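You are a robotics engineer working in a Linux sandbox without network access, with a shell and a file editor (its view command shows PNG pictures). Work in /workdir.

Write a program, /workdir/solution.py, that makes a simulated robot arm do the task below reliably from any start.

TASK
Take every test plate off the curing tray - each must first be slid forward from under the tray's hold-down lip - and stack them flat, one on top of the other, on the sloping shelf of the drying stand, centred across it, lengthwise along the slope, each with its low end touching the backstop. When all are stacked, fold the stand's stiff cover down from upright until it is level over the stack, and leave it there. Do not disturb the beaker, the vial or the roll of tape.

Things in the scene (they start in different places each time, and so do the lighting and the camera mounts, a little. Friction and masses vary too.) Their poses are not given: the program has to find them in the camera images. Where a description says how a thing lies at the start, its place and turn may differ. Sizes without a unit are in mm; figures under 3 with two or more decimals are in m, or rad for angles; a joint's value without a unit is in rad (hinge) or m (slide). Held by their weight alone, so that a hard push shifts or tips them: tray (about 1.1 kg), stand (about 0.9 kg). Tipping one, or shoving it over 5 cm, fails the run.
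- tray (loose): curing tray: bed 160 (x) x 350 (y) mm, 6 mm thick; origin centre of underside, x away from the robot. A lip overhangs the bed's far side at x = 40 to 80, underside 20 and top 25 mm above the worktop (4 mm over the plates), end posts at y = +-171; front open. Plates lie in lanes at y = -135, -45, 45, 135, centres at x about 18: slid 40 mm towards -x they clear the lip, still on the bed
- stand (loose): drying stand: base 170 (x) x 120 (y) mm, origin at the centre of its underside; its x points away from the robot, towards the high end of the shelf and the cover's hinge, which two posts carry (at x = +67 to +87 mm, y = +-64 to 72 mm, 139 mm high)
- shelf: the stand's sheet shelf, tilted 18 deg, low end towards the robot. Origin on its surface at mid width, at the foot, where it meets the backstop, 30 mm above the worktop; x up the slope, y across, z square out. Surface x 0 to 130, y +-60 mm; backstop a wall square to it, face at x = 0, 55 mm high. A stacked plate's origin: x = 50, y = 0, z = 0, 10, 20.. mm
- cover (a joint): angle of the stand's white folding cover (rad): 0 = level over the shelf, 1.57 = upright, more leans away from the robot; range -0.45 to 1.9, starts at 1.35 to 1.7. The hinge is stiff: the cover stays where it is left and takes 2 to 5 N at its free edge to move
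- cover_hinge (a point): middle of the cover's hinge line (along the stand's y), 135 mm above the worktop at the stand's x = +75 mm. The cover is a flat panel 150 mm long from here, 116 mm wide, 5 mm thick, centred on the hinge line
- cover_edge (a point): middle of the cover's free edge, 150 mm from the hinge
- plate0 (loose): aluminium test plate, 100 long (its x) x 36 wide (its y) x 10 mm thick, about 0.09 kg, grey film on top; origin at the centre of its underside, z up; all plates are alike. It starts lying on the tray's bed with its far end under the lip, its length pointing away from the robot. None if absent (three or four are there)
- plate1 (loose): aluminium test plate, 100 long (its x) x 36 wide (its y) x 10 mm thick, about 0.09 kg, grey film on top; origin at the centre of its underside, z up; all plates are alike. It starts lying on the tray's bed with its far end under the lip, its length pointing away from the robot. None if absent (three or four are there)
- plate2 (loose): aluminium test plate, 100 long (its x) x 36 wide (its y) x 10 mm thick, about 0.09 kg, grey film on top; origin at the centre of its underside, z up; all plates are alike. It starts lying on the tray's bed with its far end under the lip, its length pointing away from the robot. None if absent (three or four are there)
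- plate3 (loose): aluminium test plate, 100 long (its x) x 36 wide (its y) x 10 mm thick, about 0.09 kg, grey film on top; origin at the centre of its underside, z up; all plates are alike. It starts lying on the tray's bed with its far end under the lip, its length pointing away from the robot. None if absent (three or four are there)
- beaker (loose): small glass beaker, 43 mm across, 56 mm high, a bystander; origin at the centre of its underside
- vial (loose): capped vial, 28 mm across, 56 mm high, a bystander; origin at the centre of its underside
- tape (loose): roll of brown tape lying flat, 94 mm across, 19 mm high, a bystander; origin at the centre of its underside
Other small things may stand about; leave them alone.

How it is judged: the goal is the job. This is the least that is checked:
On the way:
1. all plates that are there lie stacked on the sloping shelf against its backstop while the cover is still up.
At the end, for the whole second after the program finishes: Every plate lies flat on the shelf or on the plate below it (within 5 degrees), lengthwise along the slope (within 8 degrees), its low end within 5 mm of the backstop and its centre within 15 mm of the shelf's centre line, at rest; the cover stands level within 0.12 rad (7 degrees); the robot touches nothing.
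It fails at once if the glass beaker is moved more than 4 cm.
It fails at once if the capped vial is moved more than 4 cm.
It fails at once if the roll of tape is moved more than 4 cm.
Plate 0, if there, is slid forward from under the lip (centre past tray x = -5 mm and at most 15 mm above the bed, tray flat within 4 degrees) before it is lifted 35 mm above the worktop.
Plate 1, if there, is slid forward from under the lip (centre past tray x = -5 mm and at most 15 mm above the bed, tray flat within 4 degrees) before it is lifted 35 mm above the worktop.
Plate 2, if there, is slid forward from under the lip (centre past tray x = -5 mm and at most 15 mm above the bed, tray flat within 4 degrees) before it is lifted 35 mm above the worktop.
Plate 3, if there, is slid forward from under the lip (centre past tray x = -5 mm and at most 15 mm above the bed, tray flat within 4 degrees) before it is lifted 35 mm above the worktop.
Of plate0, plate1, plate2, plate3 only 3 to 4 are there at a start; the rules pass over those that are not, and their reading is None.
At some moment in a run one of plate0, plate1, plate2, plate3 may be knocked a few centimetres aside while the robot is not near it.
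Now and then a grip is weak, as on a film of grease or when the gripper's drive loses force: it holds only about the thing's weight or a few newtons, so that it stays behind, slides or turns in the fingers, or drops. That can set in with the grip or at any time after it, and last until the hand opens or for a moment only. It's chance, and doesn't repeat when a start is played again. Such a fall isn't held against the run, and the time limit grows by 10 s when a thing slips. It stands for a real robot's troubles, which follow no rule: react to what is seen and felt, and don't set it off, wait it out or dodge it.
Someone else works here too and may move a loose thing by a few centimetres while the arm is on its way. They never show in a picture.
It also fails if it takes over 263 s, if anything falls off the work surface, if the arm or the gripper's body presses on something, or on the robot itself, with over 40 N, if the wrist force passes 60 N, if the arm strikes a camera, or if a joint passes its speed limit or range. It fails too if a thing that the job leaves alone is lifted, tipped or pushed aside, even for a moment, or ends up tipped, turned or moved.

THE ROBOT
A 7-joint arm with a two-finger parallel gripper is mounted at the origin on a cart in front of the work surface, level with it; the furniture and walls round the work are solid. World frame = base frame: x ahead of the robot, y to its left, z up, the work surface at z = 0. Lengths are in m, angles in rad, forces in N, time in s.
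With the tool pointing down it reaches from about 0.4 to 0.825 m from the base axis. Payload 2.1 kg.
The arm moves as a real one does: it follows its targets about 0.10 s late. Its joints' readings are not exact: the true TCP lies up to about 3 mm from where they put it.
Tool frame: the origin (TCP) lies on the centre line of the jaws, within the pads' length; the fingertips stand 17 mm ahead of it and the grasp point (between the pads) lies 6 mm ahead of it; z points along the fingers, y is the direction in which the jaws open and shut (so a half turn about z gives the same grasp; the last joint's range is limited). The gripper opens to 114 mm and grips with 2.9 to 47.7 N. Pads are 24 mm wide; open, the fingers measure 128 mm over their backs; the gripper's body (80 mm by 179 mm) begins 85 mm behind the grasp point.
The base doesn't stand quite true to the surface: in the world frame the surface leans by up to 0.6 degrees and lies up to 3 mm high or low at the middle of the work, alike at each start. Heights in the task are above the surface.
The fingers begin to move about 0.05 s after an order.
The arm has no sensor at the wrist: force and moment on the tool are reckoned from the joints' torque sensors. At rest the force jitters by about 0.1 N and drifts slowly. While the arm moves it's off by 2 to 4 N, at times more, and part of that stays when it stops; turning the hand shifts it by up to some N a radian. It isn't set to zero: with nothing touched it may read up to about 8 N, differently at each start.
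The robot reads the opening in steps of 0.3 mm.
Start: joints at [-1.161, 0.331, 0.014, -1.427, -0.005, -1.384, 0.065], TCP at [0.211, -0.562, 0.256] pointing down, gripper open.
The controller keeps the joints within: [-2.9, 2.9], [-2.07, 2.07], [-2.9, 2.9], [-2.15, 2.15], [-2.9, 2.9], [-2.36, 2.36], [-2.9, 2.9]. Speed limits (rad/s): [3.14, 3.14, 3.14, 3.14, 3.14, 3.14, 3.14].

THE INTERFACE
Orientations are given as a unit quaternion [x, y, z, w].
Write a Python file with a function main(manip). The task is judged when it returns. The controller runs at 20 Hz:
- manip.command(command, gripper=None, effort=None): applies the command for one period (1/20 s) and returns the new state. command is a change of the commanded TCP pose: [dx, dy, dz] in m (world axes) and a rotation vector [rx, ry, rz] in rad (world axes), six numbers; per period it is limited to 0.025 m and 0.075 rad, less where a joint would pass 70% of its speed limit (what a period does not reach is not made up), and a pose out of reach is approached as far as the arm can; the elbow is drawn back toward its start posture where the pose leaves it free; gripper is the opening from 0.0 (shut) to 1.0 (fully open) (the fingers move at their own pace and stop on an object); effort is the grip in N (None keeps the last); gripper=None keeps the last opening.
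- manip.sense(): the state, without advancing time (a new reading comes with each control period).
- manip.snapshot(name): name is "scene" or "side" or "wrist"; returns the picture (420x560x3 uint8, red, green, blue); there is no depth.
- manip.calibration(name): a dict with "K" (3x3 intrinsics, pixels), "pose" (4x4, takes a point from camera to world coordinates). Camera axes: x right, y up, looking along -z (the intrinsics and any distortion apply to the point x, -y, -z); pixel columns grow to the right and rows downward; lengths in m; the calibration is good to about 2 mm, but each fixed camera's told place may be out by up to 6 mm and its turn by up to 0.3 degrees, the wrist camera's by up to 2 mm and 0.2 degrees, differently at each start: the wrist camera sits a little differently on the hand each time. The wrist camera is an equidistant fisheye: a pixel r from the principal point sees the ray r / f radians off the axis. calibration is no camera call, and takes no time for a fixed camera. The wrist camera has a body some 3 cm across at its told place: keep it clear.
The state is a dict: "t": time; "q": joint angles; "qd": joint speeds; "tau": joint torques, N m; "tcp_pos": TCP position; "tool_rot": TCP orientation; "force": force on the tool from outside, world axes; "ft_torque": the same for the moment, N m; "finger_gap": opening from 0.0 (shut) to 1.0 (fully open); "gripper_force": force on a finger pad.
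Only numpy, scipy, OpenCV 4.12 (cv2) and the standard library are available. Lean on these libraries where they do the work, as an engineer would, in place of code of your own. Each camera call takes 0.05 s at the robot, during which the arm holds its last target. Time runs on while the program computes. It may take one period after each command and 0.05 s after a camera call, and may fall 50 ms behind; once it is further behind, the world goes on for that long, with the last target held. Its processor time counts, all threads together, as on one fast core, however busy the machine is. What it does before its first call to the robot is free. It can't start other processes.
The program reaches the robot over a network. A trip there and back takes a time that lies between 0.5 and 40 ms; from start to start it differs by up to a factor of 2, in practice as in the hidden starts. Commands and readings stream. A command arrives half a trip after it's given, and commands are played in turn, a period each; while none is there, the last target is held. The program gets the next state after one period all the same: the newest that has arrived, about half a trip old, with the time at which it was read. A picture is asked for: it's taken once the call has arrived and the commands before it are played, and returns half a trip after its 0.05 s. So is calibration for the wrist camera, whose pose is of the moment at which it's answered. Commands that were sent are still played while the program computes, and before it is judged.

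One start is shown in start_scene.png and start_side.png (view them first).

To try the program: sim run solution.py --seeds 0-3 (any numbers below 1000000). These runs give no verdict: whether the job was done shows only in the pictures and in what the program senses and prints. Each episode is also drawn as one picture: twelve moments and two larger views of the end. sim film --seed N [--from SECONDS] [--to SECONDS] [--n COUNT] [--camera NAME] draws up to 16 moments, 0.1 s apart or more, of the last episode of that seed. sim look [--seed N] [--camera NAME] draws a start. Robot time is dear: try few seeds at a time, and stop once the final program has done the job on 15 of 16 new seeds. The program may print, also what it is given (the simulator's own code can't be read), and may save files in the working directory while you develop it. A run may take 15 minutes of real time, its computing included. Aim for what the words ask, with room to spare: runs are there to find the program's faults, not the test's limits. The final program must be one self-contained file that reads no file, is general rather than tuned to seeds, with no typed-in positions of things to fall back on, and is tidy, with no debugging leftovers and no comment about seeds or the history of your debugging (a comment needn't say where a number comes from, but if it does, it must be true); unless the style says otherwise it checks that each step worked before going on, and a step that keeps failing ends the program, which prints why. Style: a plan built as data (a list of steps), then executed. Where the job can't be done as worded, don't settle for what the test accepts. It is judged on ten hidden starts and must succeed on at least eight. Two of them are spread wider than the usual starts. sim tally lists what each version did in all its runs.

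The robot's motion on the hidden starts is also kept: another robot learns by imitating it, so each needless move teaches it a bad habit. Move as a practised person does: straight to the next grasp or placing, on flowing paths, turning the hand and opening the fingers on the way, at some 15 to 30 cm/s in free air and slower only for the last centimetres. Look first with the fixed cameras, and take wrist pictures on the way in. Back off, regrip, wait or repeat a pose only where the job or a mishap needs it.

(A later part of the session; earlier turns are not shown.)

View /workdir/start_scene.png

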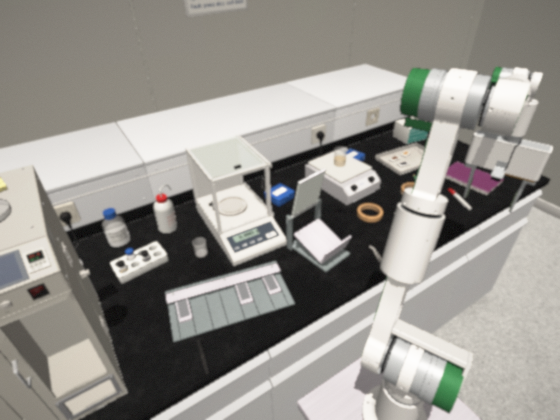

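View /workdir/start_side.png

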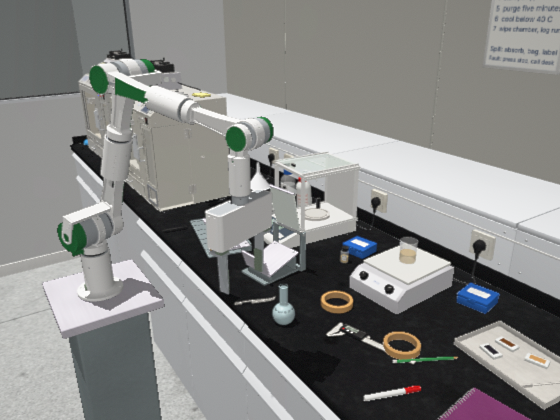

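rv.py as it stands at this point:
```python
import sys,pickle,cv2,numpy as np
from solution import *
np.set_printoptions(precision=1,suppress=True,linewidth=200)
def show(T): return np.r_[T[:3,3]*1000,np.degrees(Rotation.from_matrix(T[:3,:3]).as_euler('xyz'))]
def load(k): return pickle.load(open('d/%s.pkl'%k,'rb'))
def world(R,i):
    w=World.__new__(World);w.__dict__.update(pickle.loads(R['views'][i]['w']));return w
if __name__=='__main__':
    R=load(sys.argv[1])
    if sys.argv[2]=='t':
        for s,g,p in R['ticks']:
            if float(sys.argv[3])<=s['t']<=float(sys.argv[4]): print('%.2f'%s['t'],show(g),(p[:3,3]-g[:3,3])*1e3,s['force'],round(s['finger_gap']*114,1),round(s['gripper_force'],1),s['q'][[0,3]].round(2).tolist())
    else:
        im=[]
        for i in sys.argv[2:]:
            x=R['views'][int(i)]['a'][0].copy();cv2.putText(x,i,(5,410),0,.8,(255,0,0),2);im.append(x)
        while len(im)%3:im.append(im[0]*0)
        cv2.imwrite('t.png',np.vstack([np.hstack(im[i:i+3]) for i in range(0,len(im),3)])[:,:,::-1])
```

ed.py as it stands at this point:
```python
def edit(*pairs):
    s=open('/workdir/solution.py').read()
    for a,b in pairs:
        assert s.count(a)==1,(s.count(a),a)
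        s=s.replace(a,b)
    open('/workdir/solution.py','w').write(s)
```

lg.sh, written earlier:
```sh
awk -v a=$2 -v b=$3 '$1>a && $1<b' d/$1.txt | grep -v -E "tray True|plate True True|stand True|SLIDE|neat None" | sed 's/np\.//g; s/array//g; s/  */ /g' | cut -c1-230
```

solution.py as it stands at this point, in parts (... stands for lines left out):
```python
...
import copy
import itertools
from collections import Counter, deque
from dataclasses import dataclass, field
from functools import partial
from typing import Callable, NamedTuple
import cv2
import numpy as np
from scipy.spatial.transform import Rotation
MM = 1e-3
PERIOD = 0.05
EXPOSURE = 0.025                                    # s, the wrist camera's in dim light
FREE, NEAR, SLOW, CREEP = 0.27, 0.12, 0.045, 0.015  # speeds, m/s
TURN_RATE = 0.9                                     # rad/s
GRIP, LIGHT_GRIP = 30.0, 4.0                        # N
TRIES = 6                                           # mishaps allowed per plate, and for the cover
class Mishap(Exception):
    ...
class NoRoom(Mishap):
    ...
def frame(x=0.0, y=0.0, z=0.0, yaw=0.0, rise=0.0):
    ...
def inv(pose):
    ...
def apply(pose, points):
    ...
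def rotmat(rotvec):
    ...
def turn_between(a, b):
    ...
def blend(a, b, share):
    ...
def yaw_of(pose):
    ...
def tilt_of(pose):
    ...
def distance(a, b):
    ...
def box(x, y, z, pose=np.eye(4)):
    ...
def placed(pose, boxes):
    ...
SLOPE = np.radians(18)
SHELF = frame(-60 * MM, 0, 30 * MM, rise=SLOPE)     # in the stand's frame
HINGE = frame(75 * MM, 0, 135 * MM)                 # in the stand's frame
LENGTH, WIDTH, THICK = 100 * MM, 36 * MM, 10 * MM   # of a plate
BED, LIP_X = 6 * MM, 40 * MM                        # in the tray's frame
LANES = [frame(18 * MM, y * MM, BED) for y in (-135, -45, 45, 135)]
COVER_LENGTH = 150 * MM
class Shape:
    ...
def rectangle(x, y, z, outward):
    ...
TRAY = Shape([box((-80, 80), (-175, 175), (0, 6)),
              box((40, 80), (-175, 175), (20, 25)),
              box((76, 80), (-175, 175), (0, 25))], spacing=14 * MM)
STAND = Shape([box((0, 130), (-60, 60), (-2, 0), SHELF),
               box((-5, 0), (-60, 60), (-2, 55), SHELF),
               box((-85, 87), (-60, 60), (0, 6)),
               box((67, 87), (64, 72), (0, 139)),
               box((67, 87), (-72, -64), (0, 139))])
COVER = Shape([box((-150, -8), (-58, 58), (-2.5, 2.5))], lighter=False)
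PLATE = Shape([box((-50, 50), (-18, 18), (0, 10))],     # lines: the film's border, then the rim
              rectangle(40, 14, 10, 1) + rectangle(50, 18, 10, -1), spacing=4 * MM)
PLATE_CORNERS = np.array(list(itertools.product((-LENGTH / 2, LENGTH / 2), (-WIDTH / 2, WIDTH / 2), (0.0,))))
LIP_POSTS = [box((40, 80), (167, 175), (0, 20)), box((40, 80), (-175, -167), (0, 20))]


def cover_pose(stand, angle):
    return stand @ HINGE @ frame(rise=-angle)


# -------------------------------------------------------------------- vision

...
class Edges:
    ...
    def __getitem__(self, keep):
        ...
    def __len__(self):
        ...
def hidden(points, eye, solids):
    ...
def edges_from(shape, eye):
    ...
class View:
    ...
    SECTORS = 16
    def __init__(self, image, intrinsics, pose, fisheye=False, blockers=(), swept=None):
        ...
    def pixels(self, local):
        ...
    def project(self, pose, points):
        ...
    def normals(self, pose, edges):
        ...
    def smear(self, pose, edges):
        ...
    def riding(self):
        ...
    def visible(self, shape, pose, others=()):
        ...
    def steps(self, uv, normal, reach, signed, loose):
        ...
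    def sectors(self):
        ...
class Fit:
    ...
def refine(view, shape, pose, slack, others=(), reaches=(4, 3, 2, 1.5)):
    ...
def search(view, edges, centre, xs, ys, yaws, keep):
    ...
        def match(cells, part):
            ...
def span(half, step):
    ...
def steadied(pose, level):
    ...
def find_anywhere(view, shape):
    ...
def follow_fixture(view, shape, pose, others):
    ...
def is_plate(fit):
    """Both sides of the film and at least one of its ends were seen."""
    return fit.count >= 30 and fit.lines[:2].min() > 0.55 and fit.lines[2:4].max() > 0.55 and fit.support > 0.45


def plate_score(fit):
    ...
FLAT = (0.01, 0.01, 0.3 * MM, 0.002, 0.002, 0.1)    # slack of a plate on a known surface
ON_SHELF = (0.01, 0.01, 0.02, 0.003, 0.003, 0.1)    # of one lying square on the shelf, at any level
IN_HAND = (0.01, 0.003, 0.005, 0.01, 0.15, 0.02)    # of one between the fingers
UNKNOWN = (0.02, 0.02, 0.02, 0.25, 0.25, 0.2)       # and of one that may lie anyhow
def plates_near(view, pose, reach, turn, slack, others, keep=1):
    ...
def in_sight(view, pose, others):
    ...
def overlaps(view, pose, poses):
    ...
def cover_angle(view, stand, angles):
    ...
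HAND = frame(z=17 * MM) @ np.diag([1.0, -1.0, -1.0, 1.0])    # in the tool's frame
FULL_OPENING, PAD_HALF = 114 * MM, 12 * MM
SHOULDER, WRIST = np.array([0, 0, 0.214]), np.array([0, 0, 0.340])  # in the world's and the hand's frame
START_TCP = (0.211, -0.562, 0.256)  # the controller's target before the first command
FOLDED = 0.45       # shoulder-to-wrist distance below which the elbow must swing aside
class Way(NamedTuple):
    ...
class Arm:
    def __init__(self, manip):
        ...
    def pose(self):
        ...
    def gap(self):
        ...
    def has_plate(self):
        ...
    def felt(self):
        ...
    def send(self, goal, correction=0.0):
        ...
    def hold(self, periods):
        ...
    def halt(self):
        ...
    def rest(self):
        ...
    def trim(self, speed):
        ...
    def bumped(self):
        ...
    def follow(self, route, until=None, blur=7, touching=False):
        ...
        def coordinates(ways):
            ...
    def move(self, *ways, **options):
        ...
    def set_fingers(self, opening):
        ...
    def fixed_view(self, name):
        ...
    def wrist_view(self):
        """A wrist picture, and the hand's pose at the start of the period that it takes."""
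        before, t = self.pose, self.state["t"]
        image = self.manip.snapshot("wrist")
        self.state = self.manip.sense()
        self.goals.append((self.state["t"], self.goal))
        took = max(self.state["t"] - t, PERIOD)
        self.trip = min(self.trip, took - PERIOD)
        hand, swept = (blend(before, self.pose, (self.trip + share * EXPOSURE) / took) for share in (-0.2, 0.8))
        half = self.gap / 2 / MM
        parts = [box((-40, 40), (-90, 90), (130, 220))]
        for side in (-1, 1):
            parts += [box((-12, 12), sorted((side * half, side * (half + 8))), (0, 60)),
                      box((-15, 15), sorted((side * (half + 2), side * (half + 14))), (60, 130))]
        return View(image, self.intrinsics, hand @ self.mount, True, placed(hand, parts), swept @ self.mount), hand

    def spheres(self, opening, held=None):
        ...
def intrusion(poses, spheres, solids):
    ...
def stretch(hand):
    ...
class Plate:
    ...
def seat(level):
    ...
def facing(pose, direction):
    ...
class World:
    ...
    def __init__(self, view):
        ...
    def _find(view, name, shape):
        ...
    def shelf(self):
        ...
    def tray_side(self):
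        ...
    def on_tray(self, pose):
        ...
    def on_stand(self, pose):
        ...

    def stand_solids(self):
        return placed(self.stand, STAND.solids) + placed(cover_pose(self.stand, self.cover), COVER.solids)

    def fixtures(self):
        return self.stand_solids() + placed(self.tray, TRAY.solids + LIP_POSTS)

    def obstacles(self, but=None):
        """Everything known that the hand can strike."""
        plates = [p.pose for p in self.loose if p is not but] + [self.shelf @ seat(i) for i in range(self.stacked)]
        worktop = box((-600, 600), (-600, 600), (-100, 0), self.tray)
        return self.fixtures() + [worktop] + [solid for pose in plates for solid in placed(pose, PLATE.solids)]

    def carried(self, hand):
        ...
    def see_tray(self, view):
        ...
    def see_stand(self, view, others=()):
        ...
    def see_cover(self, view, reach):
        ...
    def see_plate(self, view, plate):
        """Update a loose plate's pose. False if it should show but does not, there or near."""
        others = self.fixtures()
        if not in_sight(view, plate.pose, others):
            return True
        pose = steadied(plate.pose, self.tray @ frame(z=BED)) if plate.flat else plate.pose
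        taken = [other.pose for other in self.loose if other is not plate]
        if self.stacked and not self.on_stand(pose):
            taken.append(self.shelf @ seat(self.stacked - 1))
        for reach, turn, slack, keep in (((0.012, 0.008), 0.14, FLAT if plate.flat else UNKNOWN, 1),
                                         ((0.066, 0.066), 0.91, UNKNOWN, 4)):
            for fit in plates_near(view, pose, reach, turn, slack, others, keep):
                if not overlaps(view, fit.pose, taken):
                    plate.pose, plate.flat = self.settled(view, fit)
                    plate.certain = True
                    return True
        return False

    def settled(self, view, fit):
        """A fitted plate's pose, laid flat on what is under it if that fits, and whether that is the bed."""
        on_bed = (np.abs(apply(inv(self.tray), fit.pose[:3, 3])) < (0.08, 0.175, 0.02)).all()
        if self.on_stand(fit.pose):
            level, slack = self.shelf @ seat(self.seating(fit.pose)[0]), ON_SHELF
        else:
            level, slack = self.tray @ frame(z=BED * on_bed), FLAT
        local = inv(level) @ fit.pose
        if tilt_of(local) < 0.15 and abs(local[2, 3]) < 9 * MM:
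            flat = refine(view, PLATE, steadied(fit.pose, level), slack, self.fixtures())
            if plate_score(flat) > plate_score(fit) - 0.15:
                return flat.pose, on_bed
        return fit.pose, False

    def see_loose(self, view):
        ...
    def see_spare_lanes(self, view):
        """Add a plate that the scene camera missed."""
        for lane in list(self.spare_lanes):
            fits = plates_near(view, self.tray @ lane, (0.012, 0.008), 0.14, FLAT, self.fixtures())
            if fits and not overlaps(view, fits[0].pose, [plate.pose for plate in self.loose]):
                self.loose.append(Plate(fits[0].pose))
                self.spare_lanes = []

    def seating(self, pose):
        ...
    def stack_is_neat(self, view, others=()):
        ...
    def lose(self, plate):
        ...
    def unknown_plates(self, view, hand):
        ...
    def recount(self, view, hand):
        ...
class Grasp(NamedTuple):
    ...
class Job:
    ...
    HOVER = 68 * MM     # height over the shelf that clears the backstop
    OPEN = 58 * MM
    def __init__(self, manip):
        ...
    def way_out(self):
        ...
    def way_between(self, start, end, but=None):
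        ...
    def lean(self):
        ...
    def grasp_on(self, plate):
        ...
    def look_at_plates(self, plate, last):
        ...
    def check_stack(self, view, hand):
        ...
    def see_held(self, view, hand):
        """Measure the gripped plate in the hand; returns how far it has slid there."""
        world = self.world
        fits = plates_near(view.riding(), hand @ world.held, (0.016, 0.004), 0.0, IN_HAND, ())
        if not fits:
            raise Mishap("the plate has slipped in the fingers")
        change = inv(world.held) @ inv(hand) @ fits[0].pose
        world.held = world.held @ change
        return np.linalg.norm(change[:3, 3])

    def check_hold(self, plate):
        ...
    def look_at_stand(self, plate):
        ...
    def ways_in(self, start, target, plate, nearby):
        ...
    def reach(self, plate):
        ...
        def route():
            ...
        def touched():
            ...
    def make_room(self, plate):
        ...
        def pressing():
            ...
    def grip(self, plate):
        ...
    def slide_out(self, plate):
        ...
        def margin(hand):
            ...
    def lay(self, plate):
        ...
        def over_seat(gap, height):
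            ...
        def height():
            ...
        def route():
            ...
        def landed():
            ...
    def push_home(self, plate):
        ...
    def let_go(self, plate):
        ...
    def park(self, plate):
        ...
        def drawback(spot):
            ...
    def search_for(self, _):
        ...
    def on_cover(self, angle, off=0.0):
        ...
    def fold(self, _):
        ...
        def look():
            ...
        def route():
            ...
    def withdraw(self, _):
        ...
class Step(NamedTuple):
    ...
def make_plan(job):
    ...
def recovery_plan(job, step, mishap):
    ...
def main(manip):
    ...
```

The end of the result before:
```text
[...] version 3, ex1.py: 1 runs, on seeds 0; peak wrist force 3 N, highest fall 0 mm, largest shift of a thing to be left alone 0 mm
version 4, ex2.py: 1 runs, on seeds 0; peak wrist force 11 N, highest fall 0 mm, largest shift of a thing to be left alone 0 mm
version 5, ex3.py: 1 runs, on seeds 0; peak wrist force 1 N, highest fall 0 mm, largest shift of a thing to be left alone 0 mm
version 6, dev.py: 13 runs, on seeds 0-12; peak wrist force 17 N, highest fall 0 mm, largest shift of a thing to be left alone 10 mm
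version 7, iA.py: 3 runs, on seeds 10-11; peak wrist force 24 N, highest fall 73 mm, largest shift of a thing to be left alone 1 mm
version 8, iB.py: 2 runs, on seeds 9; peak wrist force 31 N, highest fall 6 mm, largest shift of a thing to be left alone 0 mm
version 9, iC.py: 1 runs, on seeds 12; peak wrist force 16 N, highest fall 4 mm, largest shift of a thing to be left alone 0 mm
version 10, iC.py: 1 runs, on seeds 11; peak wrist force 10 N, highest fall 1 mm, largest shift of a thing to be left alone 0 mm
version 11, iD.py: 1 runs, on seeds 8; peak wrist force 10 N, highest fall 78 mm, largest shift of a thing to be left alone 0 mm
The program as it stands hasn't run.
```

```bash
cd /workdir && cat -n solution.py | sed -n '795,836p;1100,1400p'
```

```bash
cd /workdir && ls -la d | tail -50; python3 rv.py r2534 9 10 11; sh lg.sh r2534 0 200 | head -120
```

```text
   795	    def seating(self, pose):
   796	        """The level of a plate on the shelf, and whether it lies there as it should."""
   797	        local = inv(self.shelf) @ facing(pose, self.shelf[:3, 0])
   798	        x, y, z = local[:3, 3]
   799	        level = max(0, round((z + 2 * MM) / THICK))     # from afar, plates seem a little low
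   800	        return level, (-5 * MM < x - LENGTH / 2 < 2.5 * MM and abs(y) < 8 * MM
   801	                       and abs(yaw_of(local)) < 0.07 and tilt_of(local) < 0.07)
   802	
   803	    def stack_is_neat(self, view, others=()):
   804	        """Whether the top plate is seated; None if it cannot be seen from here."""
   805	        others = self.stand_solids() + list(others)
   806	        pose = self.shelf @ seat(self.stacked - 1)
   807	        if not in_sight(view, pose, others):
   808	            return None
   809	        fits = plates_near(view, pose, (0.008, 0.012), 0.14, ON_SHELF, others)
   810	        neat = bool(fits) and self.seating(fits[0].pose) == (self.stacked - 1, True)
   811	        self.stack_in_doubt = not neat
   812	        return neat
   813	
   814	    def lose(self, plate):
   815	        self.loose.remove(plate)
   816	        self.missing += plate.certain
   817	
   818	    def unknown_plates(self, view, hand):
   819	        """Plates in the picture, about the hand and on the shelf, other than the known loose ones; clearest first."""
   820	        others = self.fixtures()
   821	        ground = steadied(frame(*hand[:2, 3]), self.tray @ frame(z=BED / 2))
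   822	        fits = plates_near(view, ground, (0.13, 0.22), np.pi / 2, UNKNOWN, others, keep=10)
   823	        planes = [self.shelf @ seat(level) for level in range(self.stacked + 1)]
   824	        planes.append(self.shelf @ frame(0.03, 0, 0.035, rise=-0.55))   # leaning on the backstop
   825	        for plane in planes:
   826	            fits += plates_near(view, plane, (0.04, 0.07), np.pi / 2, UNKNOWN, others, keep=4)
   827	        found = []
   828	        for fit in sorted(fits, key=plate_score, reverse=True):
   829	            if not overlaps(view, fit.pose, [plate.pose for plate in self.loose + found]):
   830	                found.append(Plate(*self.settled(view, fit)))
   831	        return found
   832	
   833	    def recount(self, view, hand):
   834	        """Look for missing plates, and at the stack. True if every plate is accounted for."""
   835	        shelf_shows = in_sight(view, self.shelf @ seat(self.stacked), self.fixtures())
   836	        gone = self.see_loose(view)
  1100	            return (inv(world.shelf @ seat(world.stacked)) @ arm.pose @ world.held)[2, 3]
  1101	
  1102	        def route():
  1103	            hover = over_seat(6 * MM, self.HOVER - world.stacked * THICK)
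  1104	            if not from_shelf:
  1105	                across = [Way(self.way_between(start, hover, plate), FREE, look)]
  1106	            elif unseen_stack:      # the plate hides the stack from straight above
  1107	                across = [Way(hover @ frame(y=0.12 * world.tray_side), 0.2, look)]
  1108	            else:
  1109	                across = []
  1110	            return [Way(start, 0.15), *across, Way(hover, 0.22, look),
  1111	                    Way(over_seat(3 * MM, 4 * MM), NEAR), Way(over_seat(2 * MM, -2.5 * MM), CREEP)]
  1112	
  1113	        def landed():
  1114	            nonlocal risen
  1115	            if not arm.has_plate:
  1116	                arm.halt()
  1117	                raise Mishap("the plate fell from the fingers")
  1118	            if not world.on_stand(arm.pose):
  1119	                return False
  1120	            risen = risen or height() > 20 * MM
  1121	            return risen and arm.felt @ world.shelf[:3, 2] > (3 if height() < 3 * MM else 9)
  1122	
  1123	        arm.follow(route, until=landed)
  1124	        if height() > 6 * MM:
  1125	            raise Mishap("the plate met something above its place")
  1126	
  1127	    def push_home(self, plate):
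  1128	        """Slide the plate down the slope on to the backstop, let go and see that it is seated."""
  1129	        arm, world = self.arm, self.world
  1130	        gap = (inv(world.shelf) @ arm.pose @ world.held)[0, 3] - LENGTH / 2
  1131	        shift = world.shelf[:3, :3] @ (-gap - 1.5 * MM, 0, 0.8 * MM)
  1132	        arm.move(Way(frame(*shift) @ arm.goal, CREEP), blur=2, touching=True)
  1133	        arm.hold(2)
  1134	        arm.set_fingers(self.OPEN)
  1135	        world.held, self.carrying = None, False
  1136	        world.loose.remove(plate)
  1137	        world.stacked += 1
  1138	        view, _ = arm.wrist_view()
  1139	        world.see_stand(view)
  1140	        if not world.stack_is_neat(view):
  1141	            world.stacked, world.missing, world.stack_in_doubt = world.stacked - 1, world.missing + 1, True
  1142	            raise Mishap("the plate is not seated against the backstop")
  1143	
  1144	    # Steps after a mishap.
  1145	
  1146	    def let_go(self, plate):
  1147	        """Empty the hand; a plate that is being carried is set down on a free part of the tray."""
  1148	        arm, world = self.arm, self.world
  1149	        if self.carrying and arm.has_plate:
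  1150	            arm.rest()
  1151	            if arm.has_plate:
  1152	                self.park(plate)
  1153	        if self.carrying and not arm.has_plate:
  1154	            world.lose(plate)
  1155	        world.held, self.carrying = None, False
  1156	        arm.opening = self.OPEN
  1157	        arm.rest()
  1158	        arm.set_fingers(self.OPEN)
  1159	
  1160	    def park(self, plate):
  1161	        arm, world = self.arm, self.world
  1162	        others = [other.pose for other in world.loose if other is not plate]
  1163	
  1164	        def drawback(spot):
  1165	            crowding = sum(max(0.0, 0.08 - distance(spot, other)) for other in others)
  1166	            cramp = max(0.0, FOLDED - stretch(spot @ inv(world.held)))
  1167	            return 50 * crowding + 5 * cramp + distance(spot, arm.pose)
  1168	
  1169	        plate.pose = min((world.tray @ lane @ frame(-42 * MM) for lane in LANES), key=drawback)
  1170	        plate.flat = True
  1171	        start, place = self.way_out(), plate.pose @ inv(world.held)
  1172	        above = frame(z=0.06) @ place
  1173	        arm.move(Way(start, NEAR), Way(self.way_between(start, above, plate), FREE), Way(above, 0.2))
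  1174	        arm.effort = LIGHT_GRIP     # lets a plate that has turned in the fingers swing flat as it lands
  1175	        arm.move(Way(place, SLOW), until=lambda: arm.felt[2] > 6)
  1176	
  1177	    def search_for(self, _):
  1178	        """Account for every plate, going to a better viewpoint only if that is needed."""
  1179	        arm, world = self.arm, self.world
  1180	        heading = yaw_of(world.stand)
  1181	        here = frame(*arm.goal[:2, 3] - 0.05 * world.stand[:2, 0], 0.17, heading, SLOPE)
  1182	        shelf = world.shelf @ frame(0.03, 0, 0.1)
  1183	        wide = [world.stand @ frame(x, y * world.tray_side, 0.18, rise=SLOPE) for x, y in ((-0.1, 0.0), (-0.08, 0.12))]
  1184	        near = [shelf] if world.stack_in_doubt else [here, shelf]
  1185	        for viewpoint in [None] + near + wide + [world.tray @ frame(-0.06, 0, 0.18)]:
  1186	            if viewpoint is not None:
  1187	                if intrusion([viewpoint], arm.spheres(self.OPEN), world.obstacles())[0] > 0:
  1188	                    continue
  1189	                start = self.way_out()
  1190	                arm.move(Way(start, NEAR), Way(self.way_between(start, viewpoint), FREE), Way(viewpoint, FREE))
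  1191	                arm.hold(2)
  1192	            view, hand = arm.wrist_view()
  1193	            world.see_tray(view)
  1194	            world.see_stand(view)
  1195	            if world.recount(view, hand):
  1196	                return
  1197	        raise Mishap("a plate cannot be found lying face up")
  1198	
  1199	    # Steps for the cover.
  1200	
  1201	    def on_cover(self, angle, off=0.0):
  1202	        """The hand pose that puts the fingertips on the cover's back, near its free edge.
  1203	
  1204	        The hand leans over the edge, so its push also holds the stand down.
  1205	        """
  1206	        touch = cover_pose(np.eye(4), angle) @ frame(18 * MM - COVER_LENGTH, 0, 2.5 * MM + off)
  1207	        return self.world.stand @ frame(*touch[:3, 3], rise=0.1 + 0.25 * max(angle, 0)) @ frame(PAD_HALF)
  1208	
  1209	    def fold(self, _):
  1210	        """Reach over the cover's free edge and sweep it down until it is level."""
  1211	        arm, world = self.arm, self.world
  1212	        start, upright = self.way_out(), world.cover > 1.0
  1213	
  1214	        def look():
  1215	            view, hand = arm.wrist_view()
  1216	            world.see_stand(view)
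  1217	            world.see_cover(view, 0.1)
  1218	            self.check_stack(view, hand)
  1219	
  1220	        def route():
  1221	            first = world.cover + 0.17
  1222	            ways = [Way(self.on_cover(angle), 0.14) for angle in np.linspace(first, 0.1, 12)]
  1223	            ways += [Way(self.on_cover(0.0), SLOW)]
  1224	            if not upright:
  1225	                return ways
  1226	            edge = apply(cover_pose(np.eye(4), world.cover), (-COVER_LENGTH, 0, 0))
  1227	            before, over = (world.stand @ frame(edge[0] + x, 0, edge[2] + z, rise=0.45)
  1228	                            for x, z in ((-0.06, -0.01), (-0.015, 0.03)))
  1229	            behind = frame(z=0.04) @ self.on_cover(first, 4 * MM)
  1230	            return [Way(start, 0.18, opening=40 * MM), Way(before, FREE, look), Way(over, 0.2), Way(behind, 0.2)] + ways
  1231	
  1232	        arm.follow(route)
  1233	
  1234	    def withdraw(self, _):
  1235	        """Lift the hand off the cover and see that it stays level."""
  1236	        arm, world = self.arm, self.world
  1237	        arm.hold(2)
  1238	        arm.move(Way(frame(*-0.01 * world.stand[:2, 0], 0.06) @ arm.goal, 0.15))
  1239	        view, _ = arm.wrist_view()
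  1240	        world.cover = 0.0
  1241	        if not world.see_cover(view, 0.3):
  1242	            world.cover = np.pi / 2
  1243	            raise Mishap("the cover has not come down")
  1244	        if abs(world.cover) > 0.07:
  1245	            raise Mishap(f"the cover is {world.cover:.2f} rad off level")
  1246	        self.folded = True
  1247	
  1248	
  1249	# ---------------------------------------------------------------------- plan
  1250	
  1251	class Step(NamedTuple):
  1252	    action: Callable
  1253	    plate: Plate = None
  1254	
  1255	
  1256	def make_plan(job):
  1257	    """The steps that remain. Plates nearest the stand go first, so that none is carried over another."""
  1258	    world = job.world
  1259	    plates = sorted(world.loose, key=lambda plate: (-plate.pose[2, 3] if world.on_stand(plate.pose)
  1260	                                                    else distance(plate.pose, world.stand)))
  1261	    per_plate = (job.reach, job.grip, job.slide_out, job.lay, job.push_home)
  1262	    return [Step(action, plate) for plate in plates for action in per_plate] + [Step(job.fold), Step(job.withdraw)]
  1263	
  1264	
  1265	def recovery_plan(job, step, mishap):
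  1266	    """The steps that follow a mishap, before the plan is made anew."""
  1267	    if step.action == job.withdraw:
  1268	        return []
  1269	    if isinstance(mishap, NoRoom):
  1270	        return [Step(job.make_room, step.plate), Step(job.let_go), Step(job.search_for)]
  1271	    return [Step(job.let_go, step.plate), Step(job.search_for)]
  1272	
  1273	
  1274	def main(manip):
  1275	    try:
  1276	        job = Job(manip)
  1277	    except Mishap as mishap:
  1278	        print(f"Stopped: {mishap}.")
  1279	        return
  1280	    world, mishaps, plan = job.world, Counter(), []
  1281	    while not job.folded:
  1282	        if not plan or (plan[0].action == job.fold and world.loose):
  1283	            plan = make_plan(job)
  1284	        step = plan.pop(0)
  1285	        try:
  1286	            step.action(step.plate)
  1287	        except Mishap as mishap:
  1288	            print(f"{job.arm.state['t']:.1f} s, {step.action.__name__}: {mishap}.")
  1289	            mishaps[world.stacked] += 1
  1290	            if mishaps[world.stacked] > TRIES:
  1291	                print(f"Stopped with {world.stacked} plates stacked: the next step keeps failing.")
  1292	                return
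  1293	            plan = recovery_plan(job, step, mishap)
  1294	    print(f"Done: {world.stacked} plates stacked, cover at {world.cover:.2f} rad.")
```

```text
-rw-r--r-- 1 agent agent  2118583 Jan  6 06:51 cap_4_924.pkl
-rw-r--r-- 1 agent agent  2118583 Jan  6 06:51 cap_5_926.pkl
-rw-r--r-- 1 agent agent  2118583 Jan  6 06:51 cap_6_955.pkl
-rw-r--r-- 1 agent agent  2118583 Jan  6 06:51 cap_7_961.pkl
-rw-r--r-- 1 agent agent  2118583 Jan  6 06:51 cap_8_958.pkl
-rw-r--r-- 1 agent agent  2118583 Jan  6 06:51 cap_9_964.pkl
-rw-r--r-- 1 agent agent 15754459 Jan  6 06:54 ex1.pkl
-rw-r--r-- 1 agent agent 17277190 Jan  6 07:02 ex2.pkl
-rw-r--r-- 1 agent agent 15336270 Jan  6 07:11 r1410.pkl
-rw-r--r-- 1 agent agent     4203 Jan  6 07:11 r1410.txt
-rw-r--r-- 1 agent agent 15359240 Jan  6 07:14 r1605.pkl
-rw-r--r-- 1 agent agent     4241 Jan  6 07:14 r1605.txt
-rw-r--r-- 1 agent agent 15366321 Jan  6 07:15 r1606.pkl
-rw-r--r-- 1 agent agent     4266 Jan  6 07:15 r1606.txt
-rw-r--r-- 1 agent agent 15333642 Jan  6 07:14 r1608.pkl
-rw-r--r-- 1 agent agent     4221 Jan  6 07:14 r1608.txt
-rw-r--r-- 1 agent agent 15357454 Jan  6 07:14 r1609.pkl
-rw-r--r-- 1 agent agent     4219 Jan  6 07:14 r1609.txt
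-rw-r--r-- 1 agent agent 15376801 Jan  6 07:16 r1751.pkl
-rw-r--r-- 1 agent agent     4162 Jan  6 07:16 r1751.txt
-rw-r--r-- 1 agent agent 19728321 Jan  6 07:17 r1752.pkl
-rw-r--r-- 1 agent agent     5764 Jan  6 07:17 r1752.txt
-rw-r--r-- 1 agent agent 15371581 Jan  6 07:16 r1753.pkl
-rw-r--r-- 1 agent agent     4234 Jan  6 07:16 r1753.txt
-rw-r--r-- 1 agent agent 21179870 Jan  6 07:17 r1754.pkl
-rw-r--r-- 1 agent agent     6988 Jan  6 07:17 r1754.txt
-rw-r--r-- 1 agent agent 19708954 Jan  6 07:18 r1794.pkl
-rw-r--r-- 1 agent agent     5801 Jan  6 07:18 r1794.txt
-rw-r--r-- 1 agent agent 19728276 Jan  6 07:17 r1802.pkl
-rw-r--r-- 1 agent agent     5719 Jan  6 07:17 r1802.txt
-rw-r--r-- 1 agent agent  8587776 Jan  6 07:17 r1814.pkl
-rw-r--r-- 1 agent agent     4277 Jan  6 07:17 r1814.txt
-rw-r--r-- 1 agent agent 19745935 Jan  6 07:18 r1818.pkl
-rw-r--r-- 1 agent agent     5738 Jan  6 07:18 r1818.txt
-rw-r--r-- 1 agent agent 37706139 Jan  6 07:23 r2041.pkl
-rw-r--r-- 1 agent agent    19396 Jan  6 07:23 r2041.txt
-rw-r--r-- 1 agent agent 41599068 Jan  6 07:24 r2042.pkl
-rw-r--r-- 1 agent agent    19536 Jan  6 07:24 r2042.txt
-rw-r--r-- 1 agent agent 16775720 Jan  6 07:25 r2100.pkl
-rw-r--r-- 1 agent agent     9220 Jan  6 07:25 r2100.txt
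-rw-r--r-- 1 agent agent 26323824 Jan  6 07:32 r2268.pkl
-rw-r--r-- 1 agent agent    10472 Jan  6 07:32 r2268.txt
-rw-r--r-- 1 agent agent 33627679 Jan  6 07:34 r2290.pkl
-rw-r--r-- 1 agent agent    13807 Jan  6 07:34 r2290.txt
-rw-r--r-- 1 agent agent 28657576 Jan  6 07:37 r2388.pkl
-rw-r--r-- 1 agent agent    12527 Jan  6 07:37 r2388.txt
-rw-r--r-- 1 agent agent 28574433 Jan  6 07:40 r2508.pkl
-rw-r--r-- 1 agent agent    11840 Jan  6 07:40 r2508.txt
-rw-r--r-- 1 agent agent 37306010 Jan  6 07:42 r2534.pkl
-rw-r--r-- 1 agent agent    16970 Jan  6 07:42 r2534.txt
0.01 view 0
0.01 world [431. 87.6 0.3 -0. -0. -3.7] [ 616.7 -210.6 0.2 -0. -0. -5.7] 1.472 4 0.48
0.01 REACH
0.01 grasp [0. 0. 3.5 0. 0. 0. ] (0.058, False_, int64(0)) 4
2.84 view 1
2.84 grasp [0. 0. 3.5 0. 0. 0. ] (0.058, False_, int64(0)) 3
3.58 view 2
3.58 grasp [ 0. -0. 3.5 0. 0. 0. ] (0.058, False_, int64(0)) 3
4.40 GRIP
4.75 gripped [-0.5 0. -3.5 0. 0. 0. ]
5.46 view 3
5.46 held [-1.1 -0. -3.4 -0. 0.8 -0.1] 11
5.46 ## INJECT 0 ('drop', 85)
5.46 LAY
6.42 view 4
6.42 held [-0.5 0.1 -2.4 0. 0.1 -0.1] 11
6.77 ## 6.8 s, lay: the plate fell from the fingers.
6.77 LET_GO
7.17 SEARCH_FOR
7.23 view 5
7.23 recount True 0 0 False [([437.2, 42.1, 1.1, 0. , 0. , -4.3]), ([440.2, 132.2, 1.1, 0. , 0. , -0.4]), ([448.1, 222.7, 1.1, 0. , 0. , -1.5]), ([ 482.6, -134.1, -4.9, -0. , 0.1, -19.9])] 607
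7.23 REACH
7.23 grasp [0. 0. 3.5 0. 0. 0. ] (0.058, False_, int64(0)) 3
8.93 view 6
8.93 plate True False [ 73.5 -221.5 2.9 1.1 0.5 -17.1] 15
8.93 grasp [0. 0. 3.5 0. 0. 0. ] (0.058, False_, int64(0)) 4
9.68 GRIP
10.03 gripped [ 1.1 0. -2.5 0. -0.2 0. ]
10.03 LAY
11.00 view 7
11.00 held [ 0.9 0.2 -2.5 -0. -0.9 -0.2] 7
11.81 view 8
11.81 held [ 0.7 0.1 -3.2 -0. -0.4 -0.4] 7
12.86 landed [52.2 -0.4 -0.9 -0. 0. -0. ] [-1.7 1. 4.3]
12.86 PUSH_HOME
13.62 view 9
13.62 seating (0, True_) [49.7 -1.5 -0.8 -0. -0. -0.1]
13.62 neat True 7
13.62 REACH
13.62 grasp [0. 0. 3.5 0. 0. 0. ] (0.058, False_, int64(0)) 4
14.83 view 10
14.83 plate True False [ -2.2 -45.8 5.4 0.1 -1.8 -2. ] 63
14.83 grasp [0. 0. 3.5 0. 0. 0. ] (0.058, False_, int64(0)) 3
15.78 view 11
15.78 grasp [ 0. -0. 3.5 0. 0. 0. ] (0.058, False_, int64(0)) 3
16.67 GRIP
17.02 gripped [-0.3 0. -3.6 0. -0. 0. ]
17.52 view 12
17.52 ## 17.5 s, slide_out: the plate has slipped in the fingers.
17.52 LET_GO
17.88 SEARCH_FOR
17.93 view 13
17.93 stand False [ 620. -195. -2.4 -0.2 -0.3 -4.6] 0
17.93 recount True 1 0 False [([417.8, 44.5, 5.4, 0.1, -0.2, -4.7]), ([443.3, 131.9, 5.7, 0. , -0.2, -0.8]), ([450.3, 248.6, 5.8, 0.1, -0.1, -28.7])] 31
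17.93 REACH
17.93 grasp [ 0. -0. 3.5 0. 0. 0. ] (0.058, False_, int64(0)) 3
18.52 view 14
18.52 grasp [0. 0. 3.5 0. 0. 0. ] (0.058, False_, int64(0)) 3
19.33 GRIP
19.68 gripped [ 1. 0. -3.3 0. -0.1 0. ]
20.15 view 15
20.15 held [ 0.4 -0. -4.5 0. 0.7 -0.2] 8
20.15 LAY
21.32 view 16
21.32 held [ 0.8 0.1 -3.7 0.1 0.1 -0.1] 10
21.32 seating (0, True_) [50.7 -0.9 -0.5 -0. 0. -0.2]
21.32 neat True 4
21.98 view 17
21.98 held [ 0.4 0. -4.3 0.1 0.5 -0.3] 11
22.93 landed [52. -0.8 8.4 -0. 0. -0.1] [-5.8 1.4 12.5]
22.93 PUSH_HOME
23.63 view 18
23.63 seating (1, True_) [49.5 -1.8 8.7 0. -0. -0.2]
23.63 neat True 7
23.63 REACH
23.63 grasp [0. 0. 3.5 0. 0. 0. ] (0.058, False_, int64(0)) 3
25.05 view 19
25.05 grasp [0. 0. 3.5 0. 0. 0. ] (0.058, False_, int64(0)) 3
25.94 view 20
25.94 grasp [ 0. -0. 3.5 0. 0. 0. ] (0.058, False_, int64(0)) 3
26.74 GRIP
27.09 gripped [ 0.2 0. -3.5 0. -0. 0. ]
27.80 view 21
27.80 held [-0.2 0. -3.8 0.1 1.6 -0.3] 7
27.80 ## INJECT 2 ('knock', 3, 27, -0.1)
27.80 LAY
29.16 view 22
29.16 held [ 0.4 0.1 -3.1 0.1 -0.1 -0.1] 11
29.16 seating (1, True_) [50.2 -1.7 8.5 -0. -0. -0.1]
29.16 neat True 7
29.82 view 23
29.82 held [ 0.1 0.1 -3.9 0.1 0.4 -0.2] 10
30.77 landed [55.2 26. 18. -0. -0. -6. ] [-3.1 0.9 7.5]
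31.02 REACH
31.02 grasp [0. 0. 3.5 0. 0. 0. ] (0.058, False_, int64(0)) 4
32.74 view 24
32.74 stand False [ 620. -193.6 -0.3 -0. 0.1 -5. ] 2
32.74 grasp [0. 0. 3.5 0. 0. 0. ] (0.058, False_, int64(0)) 7
33.56 view 25
33.56 grasp [-0. 0. 3.5 0. 0. 0. ] (0.058, False_, int64(0)) 7
34.31 GRIP
34.66 gripped [ 1.7 0. -3. 0. -0. 0. ]
35.42 view 26
35.42 held [ 1.9 -0.1 -2.5 0. 0.6 -0.1] 8
35.42 LAY
37.17 view 27
37.17 held [ 2.4 0. -1.5 0. -0.4 0. ] 7
37.17 seating (1, True_) [49.9 -3.5 8.5 -0. -0. -0.2]
37.17 neat False 8
37.44 view 28
37.44 seating (1, True_) [50.4 -3.3 9.4 -0. -0. -0.3]
37.44 neat False 8
37.44 ## 37.4 s, lay: the stack has been disturbed.
37.44 LET_GO
41.19 SEARCH_FOR
41.26 view 29
41.26 stand False [ 620.3 -194.2 -0.4 -0.1 -0.1 -4.6] 0
41.26 recount False 3 0 True [([403. , 137. , 6. , 0.1, -0.2, -3. ])] 12
43.42 view 30
43.42 seating (1, False_) [49.1 -3.2 6.2 3.6 2.3 -0.2]
```

View /workdir/t.png

```bash
cd /workdir && sim --help; sim run --help; sim tally --help; ls pics | tail -40
```

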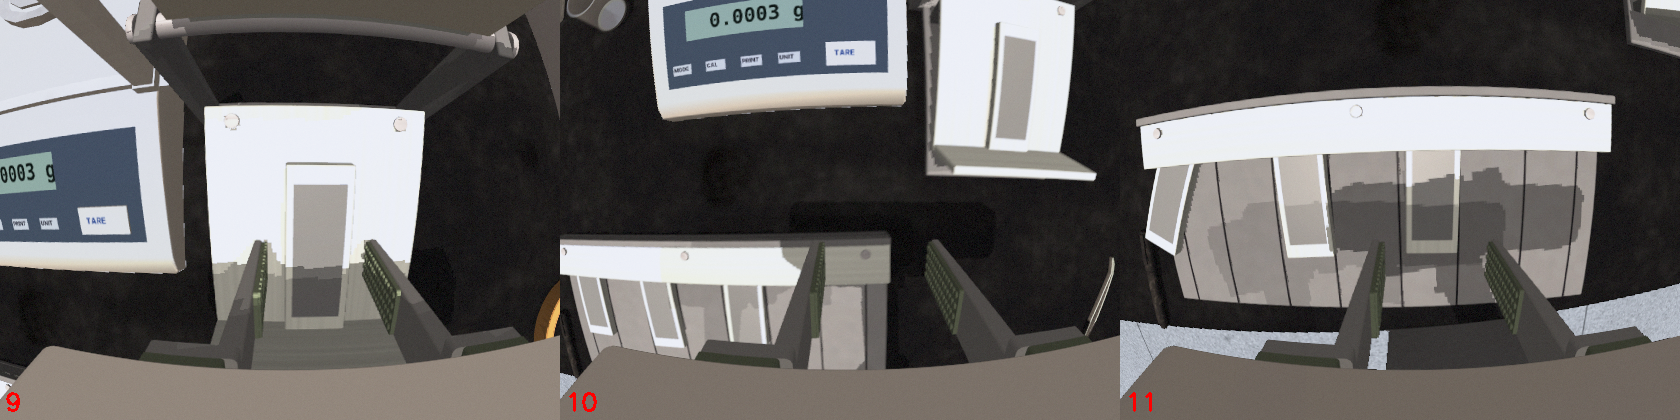

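```text
usage: sim [-h] {run,look,film,tally} ...

positional arguments:
  {run,look,film,tally}

options:
  -h, --help            show this help message and exit
usage: sim run [-h] [--seeds SEEDS] [--film] program

positional arguments:
  program

options:
  -h, --help     show this help message and exit
  --seeds SEEDS
  --film
usage: sim tally [-h] [program]

positional arguments:
  program

options:
  -h, --help  show this help message and exit
film_13_0.png
film_14_0.png
film_15_0.png
film_16_0.png
film_20_1.png
film_20_2.png
film_20_3.png
film_20_4.png
film_28_10.png
film_28_11.png
film_28_12.png
film_28_5.png
film_28_6.png
film_28_7.png
film_28_8.png
film_28_9.png
film_30_10.png
film_30_11.png
film_31_9.png
film_32_10.png
film_33_9.png
film_34_12.png
film_35_11.png
film_36_8.png
part_0_7.png
```

```bash
cd /workdir && cat > b1.py <<'E'
from rv import *
R=load('r2534')
def mask(v,hand,parts):
    u,w=np.meshgrid(np.arange(560),np.arange(420));x=(u-v.K[0,2])/v.K[0,0];y=(w-v.K[1,2])/v.K[1,1];r=np.hypot(x,y)+1e-9
    d=np.stack([np.sin(r)*x/r,-np.sin(r)*y/r,-np.cos(r)],-1).reshape(-1,3)
    return hidden(apply(v.pose,d*.3),v.eye,parts).reshape(420,560)
out=[]
for i in (10,12):
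    v=View(*R['views'][i]['a']);im=R['views'][i]['a'][0].copy()
    t=R['views'][i]['t']; gap=[s['finger_gap']*114 for s,_,_ in R['ticks'] if s['t']<=t][-1]
    hand=v.blockers[0][0]@frame(z=-.175); print(show(inv(hand)@v.pose),gap)
    half=gap/2
    parts=[box((-40,40),(-90,90),(int(sys.argv[1]),220))]
    for side in(-1,1):
        parts+=[box((-12,12),sorted((side*half,side*(half+8))),(0,60)),box((-15,15),sorted((side*(half+2),side*(half+14))),(60,130)),box((-float(sys.argv[2]),float(sys.argv[2])),sorted((side*(half+2),side*(half+float(sys.argv[3])))),(float(sys.argv[4]),130))]
    for m,c in((mask(v,hand,v.blockers),(255,0,0)),(mask(v,hand,placed(hand,parts)),(0,255,0))):
        cs,_=cv2.findContours(m.astype(np.uint8),cv2.RETR_LIST,cv2.CHAIN_APPROX_NONE);cv2.drawContours(im,cs,-1,c,1)
    out.append(cv2.resize(im,None,fx=1.6,fy=1.6))
cv2.imwrite('t.png',np.hstack(out)[:,:,::-1])
E
python3 b1.py 120 20 28 95
```

View /workdir/t.png

```text
[ 79.8  18.5 180.  -15.4  -0.  -90. ] 58.00605953848864
[ 79.8  18.5 180.  -15.4  -0.  -90. ] 35.6076801127356
```

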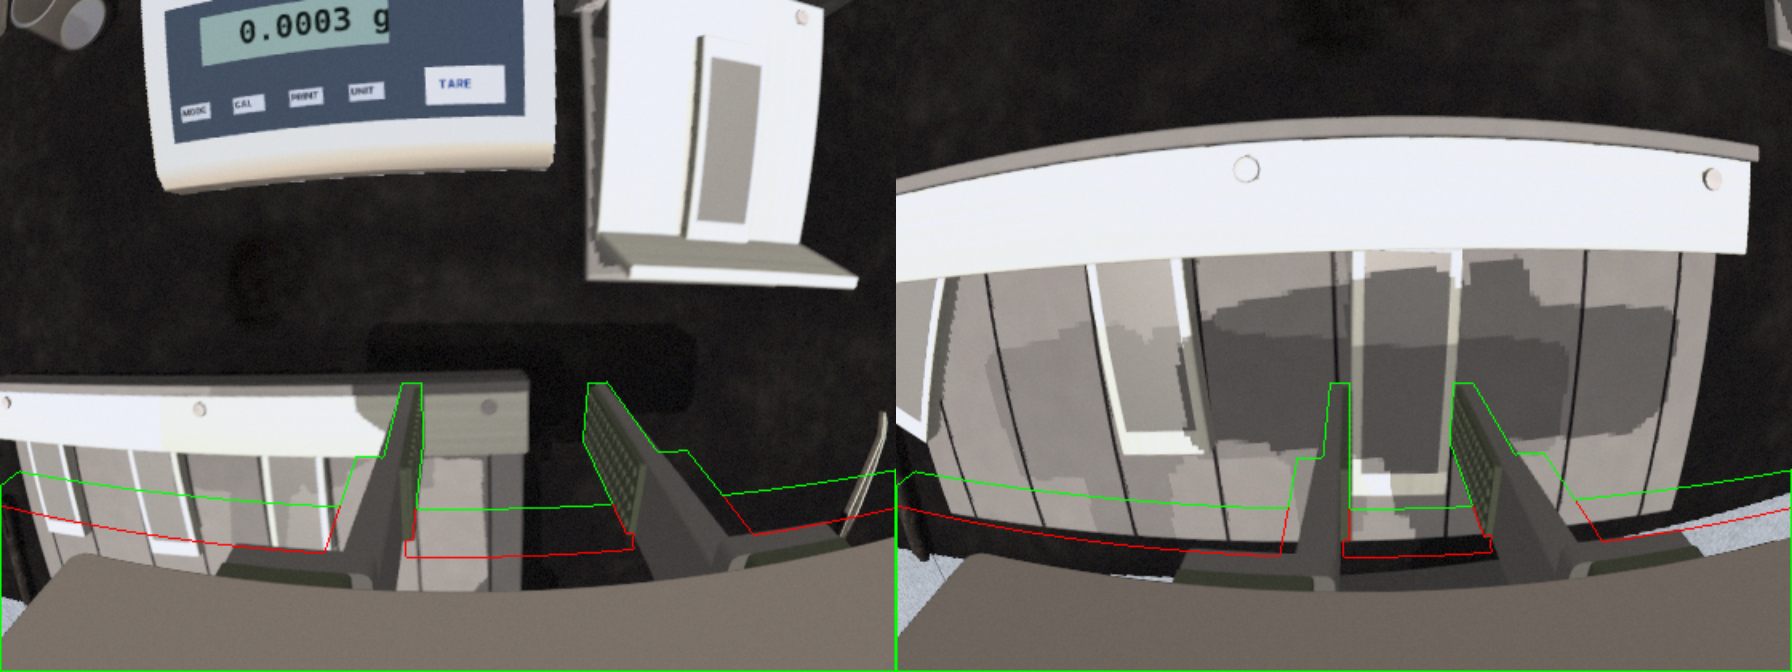

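```bash
cd /workdir && cat > b2.py <<'E'
from rv import *
np.set_printoptions(precision=2)
R=load('r2534')
w=world(R,10);v=View(*R['views'][10]['a'])
print(show(w.tray));w.see_stand(v);w.see_tray(v);print(show(w.tray))
p=w.loose[0];print(show(inv(w.tray)@p.pose),p.flat)
o=w.fixtures()
print(np.bincount(v.visible(PLATE,p.pose,o).line,minlength=8))
pose=steadied(p.pose,w.tray@frame(z=BED))
print(np.bincount(v.visible(PLATE,pose,o).line,minlength=8))
f=refine(v,PLATE,pose,FLAT,o);print(show(inv(w.tray)@f.pose),f.lines,f.support,f.count)
for f in plates_near(v,pose,(.066,.066),.91,UNKNOWN,o,4):print(show(inv(w.tray)@f.pose),f.lines,f.support,f.count,np.bincount(v.visible(PLATE,f.pose,o).line,minlength=8))
for i in (2,6,7,9,10):print(i,[show(inv(world(R,i).tray)@p.pose) for p in world(R,i).loose])
E
python3 b2.py
```

```text
[422.04  91.36  -4.37   0.02   0.11  -2.83]
[423.11  88.77  -2.24   0.14  -0.09  -2.83]
[ 18.03 -46.9    6.02   0.    -0.    -1.37] True
[15 15  7  0 12 15  0  0]
[15 15  7  0 12 15  0  0]
[ 15.82 -46.45   6.    -0.    -0.    -1.36] [1.   0.95 0.09 0.   1.   0.95 0.   0.  ] 0.8781019625792553 64
[ -2.21 -45.8    5.41   0.14  -1.81  -1.99] [1. 1. 0. 1. 1. 1. 0. 0.] 1.0 62 [15 15  0  3 13 15  0  0]
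2 [array([  16.28, -131.76,    5.98,   -0.  ,   -0.  ,    0.85]), array([ 18.15, -47.03,   6.  ,  -0.  ,  -0.  ,  -1.31]), array([16.56, 42.66,  5.98, -0.01, -0.  ,  2.17]), array([ 19.71, 133.97,   6.  ,  -0.  ,  -0.  ,   1.38])]
6 [array([ 18.03, -46.9 ,   6.02,   0.  ,  -0.  ,  -1.37]), array([16.44, 43.18,  5.98, -0.01, -0.  ,  2.52]), array([ 19.71, 133.97,   6.  ,  -0.  ,  -0.  ,   1.38]), array([  72.28, -220.59,    0.1 ,   -0.01,    0.01,  -16.99])]
7 [array([ 18.03, -46.9 ,   6.02,   0.  ,  -0.  ,  -1.37]), array([16.44, 43.18,  5.98, -0.01, -0.  ,  2.52]), array([ 19.71, 133.97,   6.  ,  -0.  ,  -0.  ,   1.38]), array([  73.5 , -221.52,    2.95,    1.07,    0.51,  -17.08])]
9 [array([ 18.03, -46.9 ,   6.02,   0.  ,  -0.  ,  -1.37]), array([16.44, 43.18,  5.98, -0.01, -0.  ,  2.52]), array([ 19.71, 133.97,   6.  ,  -0.  ,  -0.  ,   1.38])]
10 [array([ 18.03, -46.9 ,   6.02,   0.  ,  -0.  ,  -1.37]), array([16.44, 43.18,  5.98, -0.01, -0.  ,  2.52]), array([ 19.71, 133.97,   6.  ,  -0.  ,  -0.  ,   1.38])]
```

```bash
cd /workdir && cat > e1.py <<'E'
from ed import edit
edit(
('''    return fit.count >= 30 and fit.lines[:2].min() > 0.55 and fit.lines[2:4].max() > 0.55 and fit.support > 0.45
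''','''    film = min(fit.lines[:2].min(), fit.lines[2:4].max())
    return fit.count >= 30 and film > (0.55 if fit.support > 0.45 else 0.85)    # in glare the rim does not show
'''),
('''LIP_POSTS = [box((40, 80), (167, 175), (0, 20)), box((40, 80), (-175, -167), (0, 20))]
''','''LIP_POSTS = [box((40, 80), (167, 175), (0, 20)), box((40, 80), (-175, -167), (0, 20))]
LIP_MARGIN = [box((32, 40), (-175, 175), (20, 25))]     # the lip's edge looks just like the film's end
'''),
('''    def obstacles(self, but=None):''','''    def screens(self):
        """The solids behind which a plate is not looked for."""
        return self.fixtures() + placed(self.tray, LIP_MARGIN)

    def obstacles(self, but=None):'''),
('''        others = self.fixtures()
        if not in_sight(view, plate.pose, others):''','''        others = self.screens()
        if not in_sight(view, plate.pose, others):'''),
('''        if self.stacked and not self.on_stand(pose):
            taken.append(self.shelf @ seat(self.stacked - 1))
''','''        top = self.shelf @ seat(self.stacked - 1)
        if self.stacked and not (self.on_stand(pose) and overlaps(view, pose, [top])):
            taken.append(top)
'''),
('steadied(fit.pose, level), slack, self.fixtures())','steadied(fit.pose, level), slack, self.screens())'),
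('0.14, FLAT, self.fixtures())','0.14, FLAT, self.screens())'),
('''        others = self.fixtures()
        ground =''','''        others = self.screens()
        ground ='''),
('0.0, IN_HAND, ())','0.0, IN_HAND, world.screens())'),
('box((-40, 40), (-90, 90), (130, 220))','box((-40, 40), (-90, 90), (126, 220))'),
('world.shelf @ frame(0.03, 0, 0.1)','world.shelf @ frame(0.01, 0, 0.1)'),
)
E
python3 e1.py
cat > b3.py <<'E'
# replay all stored views: compare see_plate with logged state
from rv import *
import glob,os
for k in sys.argv[1:]:
    R=load(k);n=0
    for i,V in enumerate(R['views']):
        if not V['w'] or len(V['a'])<6: continue
        w=world(R,i)
        if w.held is not None: continue
        a=list(V['a']); bl=list(a[4]); c,h=bl[0]; bl[0]=(c@frame(z=-.002),h+(0,0,.002)); a[4]=bl
        v=View(*a);w.see_stand(v);w.see_tray(v)
        for p in w.loose:
            b=p.pose.copy();s=in_sight(v,b,w.screens());r=w.see_plate(v,p);n+=s
            if not r or distance(b,p.pose)>.008: print(k,i,s,r,show(inv(w.tray)@b),show(inv(w.tray)@p.pose))
    print(k,'seen',n)
E
python3 b3.py r2534 r2508 r2388 r2290 r2268
```

```text
r2534 11 True True [ 19.7 134.    6.   -0.   -0.    1.4] [ 17.5 158.7   6.   -0.   -0.  -25.8]
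r2534 32 True False [ 201.2 -235.1   46.7   -0.1  -17.8   -1.9] [ 201.2 -235.1   46.7   -0.1  -17.8   -1.9]
r2534 37 True False [ 203.7 -234.    48.6    1.6  -28.5   -2.1] [ 203.7 -234.    48.6    1.6  -28.5   -2.1]
r2534 39 True True [ 213.1 -232.3   51.6   16.4  -18.5   -1.9] [ 202.3 -234.3   46.2   -0.1  -18.2   -1.4]
r2534 40 True True [ 200.9 -233.3   46.3    0.1  -18.    -2.2] [ 201.4 -222.4   46.5   -0.2  -17.9   -1.4]
r2534 seen 30
r2508 18 True True [ -23.2 -135.6    5.9    0.    -0.    -0.2] [  23.2 -119.3    6.    -0.    -0.     0.4]
r2508 21 True True [  29.8 -418.9   41.7   -0.1  -18.    -2.4] [  29.2 -433.4   43.    -0.2  -18.    -2.3]
r2508 seen 30
r2388 23 True True [243.7 337.7  44.6   0.4 -17.3 -32.7] [251.3 349.   45.2   0.2 -18.  -32.7]
r2388 seen 27
r2290 27 True True [ 14.8 135.5   6.   -0.   -0.   -1.7] [-47.4 166.5   6.    0.    0.   -1.1]
r2290 seen 40
r2268 20 True True [ 14.5 -48.    6.    0.   -0.    1.4] [ 23.6 -51.3   6.    0.   -0.    0.7]
r2268 seen 21
```

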